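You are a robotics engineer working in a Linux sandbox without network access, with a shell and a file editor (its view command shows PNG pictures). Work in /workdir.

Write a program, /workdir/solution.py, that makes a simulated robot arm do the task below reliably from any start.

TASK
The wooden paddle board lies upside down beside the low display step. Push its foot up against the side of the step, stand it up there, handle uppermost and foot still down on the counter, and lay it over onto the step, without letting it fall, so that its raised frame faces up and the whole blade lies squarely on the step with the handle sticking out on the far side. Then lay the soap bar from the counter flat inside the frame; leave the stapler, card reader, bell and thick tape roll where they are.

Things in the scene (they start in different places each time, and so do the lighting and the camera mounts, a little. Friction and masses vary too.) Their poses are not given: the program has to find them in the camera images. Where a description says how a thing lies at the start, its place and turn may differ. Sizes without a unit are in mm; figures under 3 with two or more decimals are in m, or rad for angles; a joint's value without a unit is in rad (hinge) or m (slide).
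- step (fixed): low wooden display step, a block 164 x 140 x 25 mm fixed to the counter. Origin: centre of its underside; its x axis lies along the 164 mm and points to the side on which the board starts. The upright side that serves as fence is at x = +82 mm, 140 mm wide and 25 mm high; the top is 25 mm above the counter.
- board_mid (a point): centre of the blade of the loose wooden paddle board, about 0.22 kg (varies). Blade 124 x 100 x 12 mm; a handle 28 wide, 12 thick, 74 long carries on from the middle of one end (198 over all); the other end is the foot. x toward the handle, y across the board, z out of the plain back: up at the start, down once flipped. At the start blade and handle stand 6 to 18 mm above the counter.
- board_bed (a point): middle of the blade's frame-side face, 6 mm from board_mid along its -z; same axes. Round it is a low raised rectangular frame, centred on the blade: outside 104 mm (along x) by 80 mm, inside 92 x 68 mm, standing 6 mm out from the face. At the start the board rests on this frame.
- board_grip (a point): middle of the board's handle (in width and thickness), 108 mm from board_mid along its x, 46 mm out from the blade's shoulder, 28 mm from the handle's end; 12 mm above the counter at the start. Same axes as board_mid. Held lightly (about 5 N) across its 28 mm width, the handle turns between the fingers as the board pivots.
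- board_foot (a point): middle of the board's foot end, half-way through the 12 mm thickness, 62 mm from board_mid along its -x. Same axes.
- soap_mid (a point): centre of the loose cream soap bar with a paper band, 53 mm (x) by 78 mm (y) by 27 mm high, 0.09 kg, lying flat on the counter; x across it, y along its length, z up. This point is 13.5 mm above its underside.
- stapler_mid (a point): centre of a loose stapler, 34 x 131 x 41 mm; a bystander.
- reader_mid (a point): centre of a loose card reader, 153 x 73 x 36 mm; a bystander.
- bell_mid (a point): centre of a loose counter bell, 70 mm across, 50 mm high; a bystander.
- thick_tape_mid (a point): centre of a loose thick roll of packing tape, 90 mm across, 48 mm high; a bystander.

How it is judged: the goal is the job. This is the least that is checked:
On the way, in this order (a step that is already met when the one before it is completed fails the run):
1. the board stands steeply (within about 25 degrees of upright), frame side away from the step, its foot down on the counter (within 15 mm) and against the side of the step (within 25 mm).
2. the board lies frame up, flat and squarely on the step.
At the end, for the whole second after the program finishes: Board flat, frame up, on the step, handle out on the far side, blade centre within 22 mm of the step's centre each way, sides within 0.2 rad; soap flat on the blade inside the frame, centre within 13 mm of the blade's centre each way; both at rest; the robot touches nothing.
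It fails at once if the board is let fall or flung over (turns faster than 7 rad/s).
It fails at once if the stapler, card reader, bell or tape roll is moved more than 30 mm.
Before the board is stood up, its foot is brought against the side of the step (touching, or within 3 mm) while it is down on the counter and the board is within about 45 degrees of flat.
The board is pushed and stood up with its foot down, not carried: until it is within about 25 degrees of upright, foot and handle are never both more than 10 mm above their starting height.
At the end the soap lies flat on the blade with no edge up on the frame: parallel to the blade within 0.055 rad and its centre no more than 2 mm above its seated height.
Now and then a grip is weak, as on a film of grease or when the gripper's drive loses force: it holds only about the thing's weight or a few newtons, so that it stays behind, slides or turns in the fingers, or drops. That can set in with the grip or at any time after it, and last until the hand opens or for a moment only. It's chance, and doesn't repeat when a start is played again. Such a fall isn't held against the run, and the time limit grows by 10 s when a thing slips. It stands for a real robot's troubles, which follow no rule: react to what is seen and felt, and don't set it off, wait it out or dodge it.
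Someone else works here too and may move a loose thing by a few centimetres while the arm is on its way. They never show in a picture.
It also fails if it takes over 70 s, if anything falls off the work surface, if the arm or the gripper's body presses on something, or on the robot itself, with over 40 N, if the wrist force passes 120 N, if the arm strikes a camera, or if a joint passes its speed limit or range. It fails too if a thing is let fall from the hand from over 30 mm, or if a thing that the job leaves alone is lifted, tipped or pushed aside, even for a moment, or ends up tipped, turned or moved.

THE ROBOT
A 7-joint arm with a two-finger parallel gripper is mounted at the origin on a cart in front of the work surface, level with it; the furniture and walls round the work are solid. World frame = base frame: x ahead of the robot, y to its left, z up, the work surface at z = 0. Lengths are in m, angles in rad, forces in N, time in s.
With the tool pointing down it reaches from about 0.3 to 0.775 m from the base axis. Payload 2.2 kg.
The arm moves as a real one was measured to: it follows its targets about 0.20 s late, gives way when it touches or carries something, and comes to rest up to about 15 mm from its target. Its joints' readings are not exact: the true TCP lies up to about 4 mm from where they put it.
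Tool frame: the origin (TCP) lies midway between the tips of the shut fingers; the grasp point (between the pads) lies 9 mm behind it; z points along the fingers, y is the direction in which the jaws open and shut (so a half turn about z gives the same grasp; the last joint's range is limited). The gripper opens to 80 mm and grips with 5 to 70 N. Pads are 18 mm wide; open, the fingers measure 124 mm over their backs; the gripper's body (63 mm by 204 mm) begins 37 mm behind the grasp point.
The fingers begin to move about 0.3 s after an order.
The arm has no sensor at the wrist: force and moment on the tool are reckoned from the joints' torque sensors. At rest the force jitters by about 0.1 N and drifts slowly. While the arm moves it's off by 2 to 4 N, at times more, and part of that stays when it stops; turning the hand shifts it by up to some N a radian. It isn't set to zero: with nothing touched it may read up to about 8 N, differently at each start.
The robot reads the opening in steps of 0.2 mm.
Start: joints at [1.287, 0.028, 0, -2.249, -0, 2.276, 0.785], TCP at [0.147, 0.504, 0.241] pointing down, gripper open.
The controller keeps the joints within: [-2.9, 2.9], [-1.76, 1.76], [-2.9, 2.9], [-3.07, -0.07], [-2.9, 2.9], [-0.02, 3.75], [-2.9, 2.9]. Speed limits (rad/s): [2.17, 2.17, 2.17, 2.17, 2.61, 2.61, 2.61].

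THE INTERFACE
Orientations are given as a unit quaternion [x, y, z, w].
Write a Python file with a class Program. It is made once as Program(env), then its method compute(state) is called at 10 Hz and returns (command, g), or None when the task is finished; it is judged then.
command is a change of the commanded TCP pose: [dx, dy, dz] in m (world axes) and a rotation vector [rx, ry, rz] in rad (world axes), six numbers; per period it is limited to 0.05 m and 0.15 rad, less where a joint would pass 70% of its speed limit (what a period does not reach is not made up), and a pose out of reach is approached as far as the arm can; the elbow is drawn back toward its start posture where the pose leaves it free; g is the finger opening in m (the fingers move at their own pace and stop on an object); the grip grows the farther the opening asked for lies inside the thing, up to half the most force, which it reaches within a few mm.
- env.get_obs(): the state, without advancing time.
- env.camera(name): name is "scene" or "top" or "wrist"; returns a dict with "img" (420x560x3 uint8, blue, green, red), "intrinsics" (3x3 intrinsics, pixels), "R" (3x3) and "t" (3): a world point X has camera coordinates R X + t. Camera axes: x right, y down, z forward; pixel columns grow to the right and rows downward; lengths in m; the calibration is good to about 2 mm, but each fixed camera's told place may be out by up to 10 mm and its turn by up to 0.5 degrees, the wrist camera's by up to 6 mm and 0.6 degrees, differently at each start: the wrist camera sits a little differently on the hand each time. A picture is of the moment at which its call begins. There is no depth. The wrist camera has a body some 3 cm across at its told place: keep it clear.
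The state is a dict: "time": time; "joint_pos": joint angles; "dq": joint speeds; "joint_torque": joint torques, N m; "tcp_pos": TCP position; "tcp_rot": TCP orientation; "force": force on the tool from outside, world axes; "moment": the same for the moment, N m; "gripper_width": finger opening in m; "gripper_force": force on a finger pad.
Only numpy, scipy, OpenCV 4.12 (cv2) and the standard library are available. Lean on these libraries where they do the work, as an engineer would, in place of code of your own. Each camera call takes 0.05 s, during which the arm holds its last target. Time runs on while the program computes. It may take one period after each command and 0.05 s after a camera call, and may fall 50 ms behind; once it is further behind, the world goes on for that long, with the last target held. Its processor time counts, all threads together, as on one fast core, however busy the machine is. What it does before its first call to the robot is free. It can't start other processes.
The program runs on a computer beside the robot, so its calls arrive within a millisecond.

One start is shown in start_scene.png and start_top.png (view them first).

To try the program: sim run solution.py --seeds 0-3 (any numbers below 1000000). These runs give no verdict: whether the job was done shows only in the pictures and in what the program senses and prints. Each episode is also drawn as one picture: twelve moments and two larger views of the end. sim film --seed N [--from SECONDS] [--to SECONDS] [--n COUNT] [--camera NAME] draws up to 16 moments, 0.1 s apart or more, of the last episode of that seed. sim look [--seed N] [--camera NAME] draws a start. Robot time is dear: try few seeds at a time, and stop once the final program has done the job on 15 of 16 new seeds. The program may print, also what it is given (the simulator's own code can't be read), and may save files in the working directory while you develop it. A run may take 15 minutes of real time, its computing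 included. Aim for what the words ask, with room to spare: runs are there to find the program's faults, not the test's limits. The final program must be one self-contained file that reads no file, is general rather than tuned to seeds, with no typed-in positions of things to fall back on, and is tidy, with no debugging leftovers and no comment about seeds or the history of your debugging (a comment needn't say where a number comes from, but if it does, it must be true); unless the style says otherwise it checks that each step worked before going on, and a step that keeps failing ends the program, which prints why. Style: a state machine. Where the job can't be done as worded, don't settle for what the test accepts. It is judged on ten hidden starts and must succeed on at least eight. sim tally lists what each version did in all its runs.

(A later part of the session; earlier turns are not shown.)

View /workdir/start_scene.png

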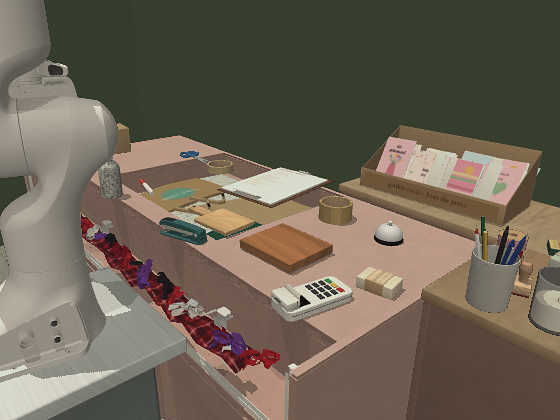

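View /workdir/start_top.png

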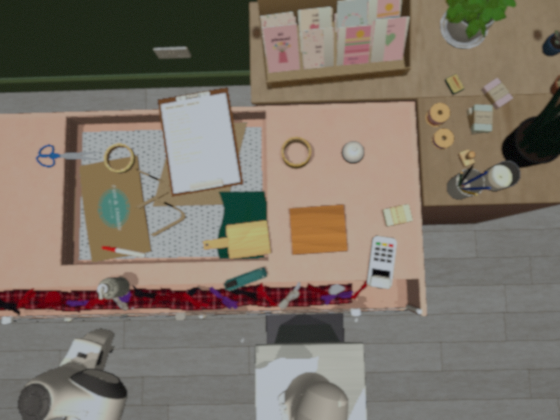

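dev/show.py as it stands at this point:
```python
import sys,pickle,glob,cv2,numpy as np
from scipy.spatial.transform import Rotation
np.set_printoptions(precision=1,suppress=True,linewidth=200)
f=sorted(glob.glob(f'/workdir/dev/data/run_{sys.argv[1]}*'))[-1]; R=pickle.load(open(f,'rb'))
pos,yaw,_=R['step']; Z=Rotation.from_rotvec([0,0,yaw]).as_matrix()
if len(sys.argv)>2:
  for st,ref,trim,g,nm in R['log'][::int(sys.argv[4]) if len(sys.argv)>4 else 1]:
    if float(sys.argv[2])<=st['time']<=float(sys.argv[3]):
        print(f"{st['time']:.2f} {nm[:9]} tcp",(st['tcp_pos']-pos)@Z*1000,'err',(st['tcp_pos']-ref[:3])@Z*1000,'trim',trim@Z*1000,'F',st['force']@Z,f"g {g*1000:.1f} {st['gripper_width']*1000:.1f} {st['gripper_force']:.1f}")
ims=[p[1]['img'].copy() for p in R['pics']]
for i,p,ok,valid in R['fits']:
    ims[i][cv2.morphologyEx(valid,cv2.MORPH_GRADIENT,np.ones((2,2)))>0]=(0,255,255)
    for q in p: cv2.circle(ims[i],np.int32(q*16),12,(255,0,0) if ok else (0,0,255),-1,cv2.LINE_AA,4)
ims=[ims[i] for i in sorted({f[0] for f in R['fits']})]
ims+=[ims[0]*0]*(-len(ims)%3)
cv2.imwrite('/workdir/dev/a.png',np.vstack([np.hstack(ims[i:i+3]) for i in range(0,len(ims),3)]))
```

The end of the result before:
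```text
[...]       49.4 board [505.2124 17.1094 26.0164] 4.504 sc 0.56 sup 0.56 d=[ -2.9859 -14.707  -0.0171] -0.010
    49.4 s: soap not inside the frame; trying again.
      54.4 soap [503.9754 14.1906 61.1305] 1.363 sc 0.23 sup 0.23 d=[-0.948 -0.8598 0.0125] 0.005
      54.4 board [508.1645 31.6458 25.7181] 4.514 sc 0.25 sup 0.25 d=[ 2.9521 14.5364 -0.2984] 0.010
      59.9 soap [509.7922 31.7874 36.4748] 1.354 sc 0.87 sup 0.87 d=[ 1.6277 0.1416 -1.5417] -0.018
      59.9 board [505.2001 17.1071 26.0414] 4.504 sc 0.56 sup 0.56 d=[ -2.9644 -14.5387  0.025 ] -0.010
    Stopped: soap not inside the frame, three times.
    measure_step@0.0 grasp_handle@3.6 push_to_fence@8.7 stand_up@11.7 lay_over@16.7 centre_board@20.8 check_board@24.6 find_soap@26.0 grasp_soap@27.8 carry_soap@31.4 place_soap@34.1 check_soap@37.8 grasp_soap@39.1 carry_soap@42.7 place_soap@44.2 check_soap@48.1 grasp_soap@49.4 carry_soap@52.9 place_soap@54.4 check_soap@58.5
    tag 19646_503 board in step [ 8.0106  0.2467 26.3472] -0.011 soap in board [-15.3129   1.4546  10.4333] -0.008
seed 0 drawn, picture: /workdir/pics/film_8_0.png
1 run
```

```bash
cd /workdir; python3 dev/show.py 19646 9.5 38 2
```

View /workdir/dev/a.png

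```text
9.56 push_to_f tcp [293.7   7.8   5. ] err [26.1  7.5 -0.3] trim [-0.3  3.8 -1.9] F [5.7 2.1 1.4] g 26.0 27.7 35.0
9.76 push_to_f tcp [280.9   3.6   4.9] err [14.5  3.9 -0.3] trim [-1.2  5.7 -1.7] F [5.3 0.5 1.2] g 26.0 27.7 35.0
9.96 push_to_f tcp [274.7   2.4   5. ] err [ 8.3  2.7 -0.3] trim [-1.7  6.5 -1.6] F [ 3.4 -0.2  1.8] g 26.0 27.7 35.0
10.16 push_to_f tcp [274.3   2.4   5. ] err [ 7.9  2.7 -0.2] trim [-5.5  5.2 -1.4] F [4.6 0.2 0.9] g 26.0 27.7 34.9
10.36 push_to_f tcp [271.4   1.5   4.9] err [ 5.1  1.8 -0.3] trim [-8.5  4.1 -1.3] F [5.  0.9 2.1] g 26.0 27.7 35.0
10.56 push_to_f tcp [267.7   0.2   4.9] err [ 5.3  0.5 -0.4] trim [-9.6  3.7 -1.1] F [6.2 1.2 0.8] g 26.0 27.7 34.9
10.76 push_to_f tcp [265.4  -0.3   4.8] err [ 7.   0.  -0.4] trim [-9.6  3.6 -0.9] F [5.9 1.2 1.3] g 26.0 27.7 34.9
10.96 push_to_f tcp [262.3  -0.5   4.8] err [ 7.9 -0.2 -0.5] trim [-9.6  3.7 -0.7] F [ 6.6 -0.4 -0.9] g 26.0 27.7 34.9
11.16 push_to_f tcp [259.7  -0.4   4.7] err [ 9.3 -0.1 -0.5] trim [-9.6  3.8 -0.4] F [ 7.2  0.8 -1.6] g 26.0 27.7 35.0
11.36 push_to_f tcp [259.4   0.6   4.8] err [13.   0.9 -0.5] trim [-9.6  3.5 -0.2] F [ 9.1  2.  -1.9] g 26.0 27.7 35.0
11.56 push_to_f tcp [259.    2.    4.7] err [16.6  2.3 -0.5] trim [-9.6  2.5  0.1] F [11.6  1.1 -1.2] g 26.0 27.7 34.9
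11.81 stand_up tcp [258.8   2.8   4.7] err [-0.   0.3 -0. ] trim [-9.6  2.4  0.1] F [11.2  0.3 -1.6] g 27.8 27.7 34.9
12.01 stand_up tcp [259.1   2.9   4.8] err [0.2 0.5 0. ] trim [-9.7  2.2  0.1] F [ 5.9 -0.1  0.1] g 27.8 27.7 35.0
12.21 stand_up tcp [259.    2.9   4.8] err [0.2 3.2 1.7] trim [-9.8  1.9  0.1] F [ 6.1  0.3 -0.3] g 27.8 28.1 8.2
12.41 stand_up tcp [259.    2.9   4.8] err [ 0.1  3.2 -2. ] trim [-9.9  1.9  0.1] F [ 6.3  0.6 -0.5] g 27.9 28.1 8.2
12.61 stand_up tcp [259.    2.9   4.8] err [ 0.3  3.2 -8.9] trim [-9.9  0.8 -0.6] F [ 6.9 -0.2 -0.8] g 27.9 28.1 7.5
12.81 stand_up tcp [259.    2.8   5.1] err [  1.    3.1 -18.4] trim [-9.9 -0.7 -0.6] F [ 9.  -1.  -4.5] g 27.9 28.1 6.8
13.01 stand_up tcp [259.    2.4   8.8] err [  2.9   2.7 -26.7] trim [-9.8 -2.2 -0.6] F [ 6.7 -0.1 -4.1] g 27.9 28.1 6.0
13.21 stand_up tcp [258.8   0.5  19.2] err [  6.2   0.8 -30.1] trim [-9.7 -2.9 -0.6] F [ 5.   1.1 -5.7] g 27.9 28.1 7.1
13.41 stand_up tcp [257.2  -2.9  32.7] err [  9.9  -2.7 -31.4] trim [-9.9 -2.1 -0.6] F [ 8.5  4.  -3.8] g 27.9 28.1 7.9
13.61 stand_up tcp [254.2  -5.   47. ] err [ 14.5  -4.7 -32.4] trim [-10.1   0.2  -0.7] F [ 5.   0.9 -4.2] g 27.9 28.1 8.1
13.81 stand_up tcp [248.2  -3.6  62. ] err [ 18.5  -3.3 -33.1] trim [-10.    2.   -0.7] F [ 5.   1.5 -2.9] g 27.9 27.9 2.7
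14.01 stand_up tcp [239.7  -3.   78.9] err [ 22.1  -2.8 -31.6] trim [-9.7  3.4 -0.5] F [ 5.1 -0.9 -4.6] g 27.9 28.1 4.6
14.21 stand_up tcp [228.6  -2.9  95.8] err [ 25.1  -2.7 -28.4] trim [-9.4  4.7 -0.3] F [ 6.   0.5 -3.7] g 27.9 28.1 4.3
14.41 stand_up tcp [215.4  -2.5 111.7] err [ 27.4  -2.3 -24.3] trim [-9.   5.9  0.1] F [ 5.  -1.  -2.5] g 27.9 28.1 4.4
14.61 stand_up tcp [200.2  -2.4 125.9] err [ 28.6  -2.3 -19.6] trim [-8.7  7.   0.5] F [ 4.7 -1.4 -1.5] g 27.9 28.1 4.4
14.81 stand_up tcp [183.5  -2.3 137.9] err [ 28.4  -2.2 -14.8] trim [-8.5  8.1  0.9] F [ 4.6 -0.4  0.6] g 27.9 28.1 4.8
15.01 stand_up tcp [166.1  -2.  147.4] err [ 27.   -1.9 -10.3] trim [-8.3  9.1  1.2] F [ 4.9 -0.8 -0.8] g 27.9 28.1 5.3
15.21 stand_up tcp [148.8  -1.7 154.4] err [24.4 -1.7 -6.3] trim [-8.3  9.9  1.4] F [ 3.1 -1.   0.4] g 27.9 28.1 5.7
15.41 stand_up tcp [132.4  -1.5 159.2] err [20.7 -1.5 -3.1] trim [-8.2 10.7  1.5] F [ 3.6 -0.4 -1.5] g 27.9 28.1 6.0
15.61 stand_up tcp [117.6  -1.  162. ] err [16.2 -1.  -0.8] trim [-8.3 11.2  1.4] F [ 4.7 -2.3  0.8] g 27.9 28.1 6.9
15.81 stand_up tcp [105.2  -0.5 163.4] err [11.1 -0.6  0.6] trim [-8.3 11.5  1. ] F [ 2.5 -1.4 -0.4] g 27.9 28.1 7.9
16.01 stand_up tcp [ 95.7  -0.2 163.9] err [ 5.4 -0.2  1.2] trim [-8.3 11.7  0.5] F [ 3.4 -1.6  1. ] g 27.9 28.1 8.7
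16.21 stand_up tcp [ 89.7   0.1 164. ] err [-0.1  0.   1.3] trim [-8.3 11.7 -0.1] F [ 2.6 -2.1  0.2] g 27.9 28.1 9.2
16.41 stand_up tcp [ 87.2   0.2 164. ] err [-2.6  0.2  1.3] trim [-7.6 11.6 -0.8] F [ 2.7 -1.6  0. ] g 27.9 28.1 9.1
16.61 stand_up tcp [ 86.8   0.2 164. ] err [-3.   0.2  1.3] trim [-6.1 11.5 -1.5] F [ 3.4 -3.  -0.4] g 27.9 28.1 8.7
16.86 lay_over tcp [ 87.5   0.4 164. ] err [-0.7  0.3  1.2] trim [-4.8 11.4 -2.1] F [ 3.  -3.1 -0.7] g 27.9 28.1 8.7
17.06 lay_over tcp [ 87.6   0.2 163.9] err [4.  0.2 0.8] trim [-4.4 11.2 -2.7] F [ 2.8 -3.3  1.1] g 27.9 28.1 8.1
17.26 lay_over tcp [ 85.4  -0.1 163.8] err [ 9.2 -0.2  0.5] trim [-4.4 11.3 -3.2] F [ 2.1 -2.2  0.7] g 27.9 28.1 7.4
17.46 lay_over tcp [ 79.6  -0.2 163.6] err [13.1 -0.3  0.6] trim [-4.4 11.4 -3.4] F [ 1.3 -1.3  0.9] g 27.9 28.1 6.6
17.66 lay_over tcp [ 70.5  -0.2 162.9] err [15.7 -0.3  1.2] trim [-4.4 11.5 -3.4] F [ 1.8 -0.8  0.9] g 27.9 28.1 6.4
17.86 lay_over tcp [ 58.9   0.3 161.3] err [17.4  0.1  2.1] trim [-4.5 11.5 -3. ] F [ 3.  -2.1 -1. ] g 27.9 28.1 6.9
18.06 lay_over tcp [ 45.9   1.1 158.2] err [18.7  1.   3.1] trim [-4.6 11.1 -2.2] F [ 3.5 -1.3 -0.8] g 27.9 28.1 7.8
18.26 lay_over tcp [ 31.2   3.  152.7] err [18.9  2.8  3.6] trim [-5.  10.  -0.7] F [ 2.8 -1.  -3.9] g 27.9 28.1 7.9
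18.46 lay_over tcp [ 16.4   5.4 146.4] err [18.9  5.2  5.4] trim [-5.8  7.6  1.3] F [ 3.7 -2.2 -4.4] g 27.9 28.1 6.0
18.66 lay_over tcp [  0.3   5.1 142.4] err [17.1  4.9 11.3] trim [-6.1  5.1  1.9] F [ 4.1  0.  -6.3] g 27.9 28.1 2.2
18.86 lay_over tcp [-15.    4.8 136.8] err [14.7  4.5 17.1] trim [-5.3  2.7  0.8] F [ 2.9 -0.7 -4.3] g 27.9 28.1 2.6
19.06 lay_over tcp [-27.6   4.2 125.8] err [13.8  4.  18.8] trim [-4.3  0.6 -0.4] F [ 2.4 -0.5 -4.2] g 27.9 28.1 4.3
19.26 lay_over tcp [-38.7   3.  112.5] err [12.3  2.7 18.9] trim [-3.6 -0.9 -1.1] F [ 2.6  0.  -4. ] g 27.9 28.1 5.8
19.46 lay_over tcp [-48.6   2.3  98.8] err [10.2  2.  18.6] trim [-3.2 -2.  -1.4] F [ 3.9  0.3 -2.6] g 27.9 28.1 6.9
19.66 lay_over tcp [-56.9   2.3  85. ] err [ 7.9  2.  17.7] trim [-2.9 -2.9 -1.6] F [ 4.6  2.4 -3.6] g 27.9 28.1 7.0
19.86 lay_over tcp [-63.3   2.6  71.7] err [ 5.7  2.3 16.2] trim [-2.8 -4.  -1.7] F [ 3.7  0.8 -4. ] g 27.9 28.1 6.4
20.06 lay_over tcp [-68.4   3.2  59.7] err [ 3.4  2.9 14.1] trim [-2.5 -5.4 -1.8] F [ 4.5 -0.3 -3.8] g 27.9 28.1 5.0
20.26 lay_over tcp [-71.8   3.6  49.2] err [ 1.7  3.2 11.3] trim [-2.  -7.  -1.9] F [ 3.3 -0.  -4.7] g 27.9 28.1 4.4
20.46 lay_over tcp [-73.5   2.5  40.6] err [0.8 2.1 7.6] trim [-1.7 -8.2 -2. ] F [ 3.3  0.4 -4.1] g 27.9 28.1 5.8
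20.66 lay_over tcp [-74.4   1.4  34.1] err [0.2 1.  2.9] trim [-1.5 -8.9 -2. ] F [ 3.4 -0.4 -3.6] g 27.9 28.1 7.3
20.86 centre_bo tcp [-74.8   0.9  30.4] err [ 8.5  0.5 -0.9] trim [-1.6 -9.2 -1.9] F [ 2.   1.1 -2.5] g 27.9 28.1 8.1
21.06 centre_bo tcp [-77.5   0.1  29.7] err [22.  -0.4 -1.5] trim [-1.7 -9.2 -1.2] F [ 3.2  1.4 -3.7] g 27.9 28.1 6.6
21.26 centre_bo tcp [-90.9  -1.6  30.2] err [17.3 -2.  -1.1] trim [-1.7 -8.3 -0.6] F [ 4.4 -0.3 -4.4] g 27.9 28.1 4.6
21.46 centre_bo tcp [-106.7   -2.    30.2] err [ 1.5 -2.4 -1.1] trim [-1.7 -7.2 -0. ] F [ 3.6  1.1 -5.3] g 27.9 28.1 4.2
21.66 centre_bo tcp [-110.3   -1.9   30.2] err [-2.  -2.4 -1.1] trim [-1.2 -6.   0.5] F [ 2.1 -1.  -5.6] g 27.9 28.1 3.8
21.86 centre_bo tcp [-110.1   -1.9   30.2] err [-1.9 -2.4 -1.1] trim [-0.2 -4.8  1. ] F [ 1.5 -1.2 -4.9] g 27.9 28.1 3.6
22.06 centre_bo tcp [-109.1   -1.9   30.1] err [-0.9 -2.4 -1.1] trim [ 0.4 -3.6  1.6] F [ 1.7  0.  -3.7] g 27.9 28.1 3.7
22.26 centre_bo tcp [-108.5   -1.9   30.1] err [-0.3 -2.3  1.3] trim [ 0.5 -2.5  2.1] F [ 1.6 -0.1 -4.5] g 27.9 28.1 4.0
22.46 centre_bo tcp [-108.5   -1.9   30.1] err [-0.2 -2.4  3.7] trim [ 0.7 -1.3  2.1] F [ 2.  -0.2 -4.4] g 27.9 28.1 4.2
22.66 centre_bo tcp [-108.4   -1.4   29.7] err [-0.1 -1.8  5.7] trim [ 0.7 -0.3  2.1] F [ 0.9 -0.4 -4.4] g 27.9 27.9 3.6
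22.86 centre_bo tcp [-108.1   -0.4   28.1] err [ 0.1 -0.8  6.4] trim [0.7 0.2 2.1] F [ 2.9 -0.6 -3.4] g 27.9 27.9 4.3
23.06 centre_bo tcp [-108.2    0.    25.9] err [ 0.  -0.4  6.7] trim [0.7 0.5 2.1] F [-0.1 -0.8 -2.9] g 27.9 28.1 5.2
23.26 centre_bo tcp [-108.3    0.3   23.7] err [-0.  -0.1  6.9] trim [0.7 0.6 2.1] F [ 2.6  0.4 -3.1] g 27.9 28.1 6.0
23.46 centre_bo tcp [-108.3    0.7   21.5] err [ 0.   0.2 -1.1] trim [0.7 0.5 2.4] F [ 2.6 -0.7 -2.7] g 45.0 28.1 6.7
23.66 centre_bo tcp [-108.3    0.8   21.3] err [ 0.   0.3 -1.3] trim [0.6 0.4 3. ] F [ 0.7 -0.9 -3.6] g 45.0 28.1 6.7
23.86 centre_bo tcp [-107.9    0.8   21.3] err [ 0.4  0.3 -1.3] trim [0.5 0.2 3.7] F [ 1.2 -0.4 -3.6] g 45.0 42.8 0.0
24.06 centre_bo tcp [-107.9    0.8   21.3] err [ 0.4  0.3 -6.7] trim [0.3 0.1 4.3] F [ 1.3 -0.7 -4.2] g 45.0 45.0 0.0
24.26 centre_bo tcp [-107.9    0.3   22.2] err [  0.4  -0.3 -34.1] trim [0.1 0.  4.3] F [ 2.2 -0.8 -4. ] g 45.0 45.0 0.0
24.46 centre_bo tcp [-107.4   -4.2   35.1] err [  0.9  -4.7 -39.5] trim [-0.2  1.8  4.3] F [ 2.5  1.1 -5.7] g 45.0 45.0 0.0
24.66 check_boa tcp [-106.2   -7.5   61.5] err [-13.7  -7.9 -28.9] trim [-1.4  5.4  4.4] F [ 2.9 -0.3 -2.2] g 80.0 45.0 0.0
24.86 check_boa tcp [-103.5   -2.6   78.7] err [-43.7  -3.  -44.4] trim [-2.2  7.8  5. ] F [ 1.2  0.1 -3.7] g 80.0 45.0 0.0
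25.06 check_boa tcp [-79.6   0.5 101.7] err [-46.9   0.2 -48.5] trim [-2.3  7.9  5. ] F [ 0.8 -0.2 -3.6] g 80.0 60.6 0.0
25.26 check_boa tcp [-42.2   3.4 133.9] err [-14.    3.2 -20.7] trim [-2.7  7.5  5.5] F [ 3.4  0.2 -3.3] g 80.0 78.5 0.0
25.46 check_boa tcp [-27.8   4.9 154.9] err [0.4 4.6 0.3] trim [-3.3  5.3  6.1] F [ 2.3  0.7 -3.3] g 80.0 80.0 0.0
25.66 check_boa tcp [-28.6   4.8 157.4] err [-0.4  4.6  2.8] trim [-2.9  3.   5. ] F [ 2.1 -0.3 -2.6] g 80.0 80.0 0.0
25.86 check_boa tcp [-28.9   4.8 157.3] err [-0.7  4.6  2.7] trim [-2.6  0.7  3.6] F [ 2.3  0.8 -1.8] g 80.0 80.0 0.0
26.18 find_soap tcp [-28.9   3.2 156.1] err [23.1 12.9  4.7] trim [-2.1 -1.   2.6] F [ 1.6 -0.1 -2.7] g 80.0 80.0 0.0
26.38 find_soap tcp [-36.4  -1.2 155.1] err [72.3 32.2 11. ] trim [-1.6 -1.9  2. ] F [ 3.4  0.6 -2. ] g 80.0 80.0 0.0
26.57 find_soap tcp [-76.8 -17.9 152.3] err [99.5 43.8 17. ] trim [-1.4 -2.2  1.5] F [ 3.6 -0.2 -1.9] g 80.0 80.0 0.0
26.77 find_soap tcp [-145.9  -43.4  145.7] err [87.1 42.1 17.8] trim [-1.1 -2.8  0.6] F [ 1.7 -1.4 -2. ] g 80.0 80.0 0.0
26.98 find_soap tcp [-212.4  -68.3  136.1] err [44.4 27.2 11.3] trim [-0.5 -3.8 -0.3] F [ 1.9 -1.5 -3.3] g 80.0 80.0 0.0
27.18 find_soap tcp [-251.6  -87.9  126.3] err [5.2 7.6 1.6] trim [ 0.2 -5.5 -0.7] F [ 1.6 -1.6 -3.4] g 80.0 80.0 0.0
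27.38 find_soap tcp [-258.6  -96.6  121.3] err [-1.7 -1.1 -3.5] trim [ 0.3 -6.   0.5] F [ 1.3 -2.7 -2.9] g 80.0 80.0 0.0
27.57 find_soap tcp [-255.5  -99.3  122.6] err [ 1.4 -3.9 -2.2] trim [-0.1 -4.3  1.8] F [ 2.7 -0.9 -2.2] g 80.0 80.0 0.0
27.77 grasp_soa tcp [-257.8  -98.8  122.5] err [-1.3 -3.4  3.4] trim [-0.  -2.5  2.9] F [ 1.  -0.8 -3.4] g 65.0 80.0 0.0
28.12 grasp_soa tcp [-259.2  -98.3  122.2] err [-4.4 -3.  35.5] trim [ 1.4 -1.1  3. ] F [ 2.2 -0.7 -1.9] g 65.0 80.0 0.0
28.32 grasp_soa tcp [-253.8  -95.5  110.6] err [-0.7 -0.3 56.4] trim [ 0.9 -0.6  3. ] F [ 1.8 -2.2 -1.3] g 65.0 73.8 0.0
28.52 grasp_soa tcp [-251.4  -92.7   76.6] err [ 1.4  2.5 28.1] trim [-0.1 -1.4  2.9] F [ 0.8 -1.7 -3.9] g 65.0 65.1 0.0
28.72 grasp_soa tcp [-252.3  -89.7   50.6] err [0.5 5.5 2. ] trim [-0.7 -3.9  2.9] F [ 2.3 -3.  -4.1] g 65.0 64.9 0.0
28.92 grasp_soa tcp [-252.8  -92.6   49.3] err [0.1 2.6 0.8] trim [-0.7 -5.7  2.7] F [ 2.  -1.9 -2.7] g 65.0 64.9 0.0
29.12 grasp_soa tcp [-252.   -96.4   51.6] err [ 0.8 -1.3  3. ] trim [-1.  -5.4  1.3] F [ 0.9 -1.4 -2.6] g 65.0 64.9 0.0
29.32 grasp_soa tcp [-252.4  -96.9   51.3] err [ 0.4 -1.8  2.8] trim [-1.3 -4.6 -0.2] F [ 1.9 -1.7 -3.2] g 65.0 64.9 0.0
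29.52 grasp_soa tcp [-253.3  -96.3   49.5] err [-0.5 -1.2  2.1] trim [-1.2 -3.9 -0.9] F [ 1.8 -0.9 -2.7] g 65.0 64.9 0.0
29.72 grasp_soa tcp [-253.   -95.9   48.3] err [-0.1 -0.8  7.9] trim [-1.  -3.5 -1. ] F [ 2.4 -2.2 -3.8] g 65.0 64.9 0.0
29.92 grasp_soa tcp [-252.4  -95.7   45.4] err [ 0.5 -0.5 15.9] trim [-1.2 -3.2 -1. ] F [ 2.6 -1.2 -2.4] g 65.0 64.9 0.0
30.12 grasp_soa tcp [-252.3  -94.3   36.8] err [ 0.5  0.9 18.1] trim [-1.4 -3.4 -1. ] F [ 3.2 -1.1 -2.4] g 65.0 64.9 0.0
30.32 grasp_soa tcp [-252.1  -92.1   25.2] err [ 0.8  3.  13.6] trim [-1.8 -4.7 -1. ] F [ 1.8 -1.7 -2.6] g 65.0 64.9 0.0
30.52 grasp_soa tcp [-251.8  -92.1   15.9] err [1.  3.  5.3] trim [-2.3 -6.3 -1. ] F [ 1.3 -1.5 -2.2] g 65.0 64.9 0.0
30.72 grasp_soa tcp [-252.2  -94.7   11.8] err [0.6 0.4 1.2] trim [-2.6 -6.9 -1. ] F [ 2.5 -1.3 -1.8] g 65.0 64.9 0.0
30.92 grasp_soa tcp [-252.6  -96.1   11.5] err [ 0.3 -0.9  0.9] trim [-2.8 -6.5 -1.4] F [ 1.5 -1.3 -1. ] g 45.0 64.9 0.0
31.12 grasp_soa tcp [-252.7  -96.1   11.3] err [ 0.2 -0.9  0.7] trim [-2.9 -6.  -1.8] F [ 1.4 -1.5 -1.7] g 45.0 64.9 0.0
31.32 grasp_soa tcp [-252.8  -96.    10.8] err [ 0.  -0.8  0.3] trim [-2.9 -5.6 -2. ] F [ 2.2 -2.9 -2.6] g 45.0 53.0 34.9
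31.52 carry_soa tcp [-252.8  -96.    10.8] err [  0.   -0.8 -21.7] trim [-2.9 -5.2 -2.1] F [ 2.2 -2.6 -1.7] g 45.0 53.0 34.9
31.72 carry_soa tcp [-253.2  -97.2   12.8] err [ -0.3  -2.  -53.7] trim [-2.8 -4.5 -2.1] F [ 2.7 -0.9 -4.6] g 45.0 53.0 34.9
31.92 carry_soa tcp [-254.5 -103.8   34.9] err [ -3.7  -9.4 -38.1] trim [-2.3 -1.9 -2.1] F [ 3.5 -1.2 -4.7] g 45.0 53.0 34.9
32.12 carry_soa tcp [-254.6 -106.    61.9] err [-19.2 -17.2 -11.1] trim [-2.8  2.  -2.1] F [ 0.5 -2.3 -3.5] g 45.0 53.0 34.9
32.32 carry_soa tcp [-246.6  -96.4   64.4] err [-38.5 -17.6  -8.6] trim [-3.9  4.4  1.6] F [ 1.9 -0.8 -3.8] g 45.0 53.0 34.9
32.52 carry_soa tcp [-228.2  -86.    63.9] err [-55.5 -20.1  -9.1] trim [-3.9  4.4  5.6] F [-0.1 -1.2 -3.5] g 45.0 53.0 34.9
32.72 carry_soa tcp [-193.7  -76.7   69.4] err [-61.  -25.3  -3.6] trim [-4.   4.7  6.4] F [ 2.3 -1.4 -2.9] g 45.0 53.0 34.9
32.92 carry_soa tcp [-152.   -62.5   72.5] err [-60.2 -26.1  -0.5] trim [-4.2  5.3  6.6] F [ 1.4 -1.3 -2.6] g 45.0 53.0 34.9
33.12 carry_soa tcp [-110.9  -44.7   70.5] err [-57.3 -22.2  -2.5] trim [-4.3  5.6  6.9] F [ 2.5 -0.9 -3.3] g 45.0 53.0 34.9
33.32 carry_soa tcp [-71.  -28.5  70.2] err [-49.2 -17.7  -2.8] trim [-4.3  5.6  7.3] F [ 1.8 -1.8 -3. ] g 45.0 53.0 34.9
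33.52 carry_soa tcp [-35.5 -15.5  72.4] err [-35.4 -12.6  -0.6] trim [-4.3  5.6  7.5] F [ 2.3 -0.8 -3.7] g 45.0 53.0 34.9
33.72 carry_soa tcp [-9.5 -5.  73.3] err [-17.5  -5.    0.3] trim [-4.1  5.1  7.4] F [ 2.7  0.1 -4.5] g 45.0 53.0 34.9
33.92 carry_soa tcp [ 4.1  0.6 72.7] err [-3.9  0.6 -0.3] trim [-3.8  4.3  7.5] F [ 1.4  0.8 -2.9] g 45.0 53.0 34.9
34.12 place_soa tcp [ 6.5  0.9 72.7] err [-5.2  0.9  2.4] trim [-3.3  3.7  7.7] F [ 1.9 -0.2 -3.6] g 45.0 53.0 34.9
34.42 place_soa tcp [ 7.1  0.  73. ] err [-15.3   0.   10.4] trim [-3.1  3.7  7.9] F [ 0.1 -1.3 -3.4] g 45.0 53.0 34.9
34.62 place_soa tcp [15.5  2.6 72.3] err [-6.9  2.6  9.7] trim [-3.8  2.8  6.9] F [ 2.3 -0.8 -3.2] g 45.0 53.0 34.9
34.83 place_soa tcp [20.4  4.3 70.2] err [-2.   4.3  7.6] trim [-4.1  0.8  3.9] F [ 1.4 -0.6 -3.5] g 45.0 53.0 34.9
35.02 place_soa tcp [16.8  4.  66.5] err [-5.6  4.   3.9] trim [-1.8 -1.3  1.4] F [ 2.6  0.6 -4.2] g 45.0 53.0 34.9
35.23 place_soa tcp [18.8  4.6 62.7] err [-3.6  4.6  0.1] trim [ 0.5 -3.6  1. ] F [ 1.3  0.  -4. ] g 45.0 53.0 34.9
35.42 place_soa tcp [22.7  2.  63. ] err [0.4 1.9 0.4] trim [ 0.7 -5.   1. ] F [ 0.6 -0.6 -4.4] g 45.0 53.0 34.9
35.62 place_soa tcp [22.  -0.3 63.7] err [-0.4 -0.3  4.1] trim [ 0.7 -5.   0.4] F [ 1.9 -0.4 -3.7] g 45.0 53.0 34.9
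35.83 place_soa tcp [20.3  0.3 61.8] err [-2.1  0.3  5.2] trim [ 1.6 -5.   0.4] F [ 1.4  1.8 -2.8] g 45.0 53.0 34.9
36.02 place_soa tcp [21.   1.3 58.8] err [-1.4  1.3  5.2] trim [ 2.4 -5.6  0.4] F [ 1.2 -0.9 -0.8] g 45.0 53.0 34.9
36.23 place_soa tcp [22.1  0.8 56.2] err [-0.3  0.8  5.6] trim [ 2.7 -6.   0.4] F [ 3.7 -2.1 -3.9] g 45.0 53.0 34.9
36.42 place_soa tcp [21.7  0.2 53.8] err [-0.7  0.2  6.2] trim [ 2.9 -6.2  0.4] F [1.  4.8 1.6] g 45.0 53.0 35.0
36.62 place_soa tcp [21.8  0.1 53.9] err [-0.6  0.1  9.3] trim [ 3.3 -6.3  0.4] F [1.4 4.6 0.7] g 45.0 53.0 35.0
36.83 place_soa tcp [21.9 -0.6 53.7] err [ 0.1 -0.2 -0. ] trim [ 3.2 -6.2  0.4] F [1.2 3.  2.6] g 65.0 53.0 35.0
37.02 place_soa tcp [22.  -0.8 53.8] err [ 0.2 -0.4  0.1] trim [ 3.2 -6.   0.4] F [ 2.6  0.9 -2.6] g 65.0 53.0 34.9
37.23 place_soa tcp [21.9 -1.6 54.1] err [ 0.1 -1.2  0.4] trim [ 3.1 -5.5  0.2] F [ 0.9 -0.6 -1.5] g 65.0 64.2 0.0
37.42 place_soa tcp [21.9 -1.7 54.2] err [ 0.1 -1.3 -4.9] trim [ 3.  -4.8  0. ] F [ 0.4 -1.1 -1.6] g 65.0 64.9 0.0
37.62 place_soa tcp [22.3 -1.6 54.2] err [  0.5  -1.3 -28.5] trim [ 2.9 -4.2  0. ] F [-0.1 -0.9 -2.6] g 65.0 64.9 0.0
37.83 check_soa tcp [23.1 -4.9 61.8] err [  1.2  -4.6 -31.3] trim [ 2.3 -2.5  0. ] F [ 2.4 -0.8 -4.3] g 80.0 64.9 0.0
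```

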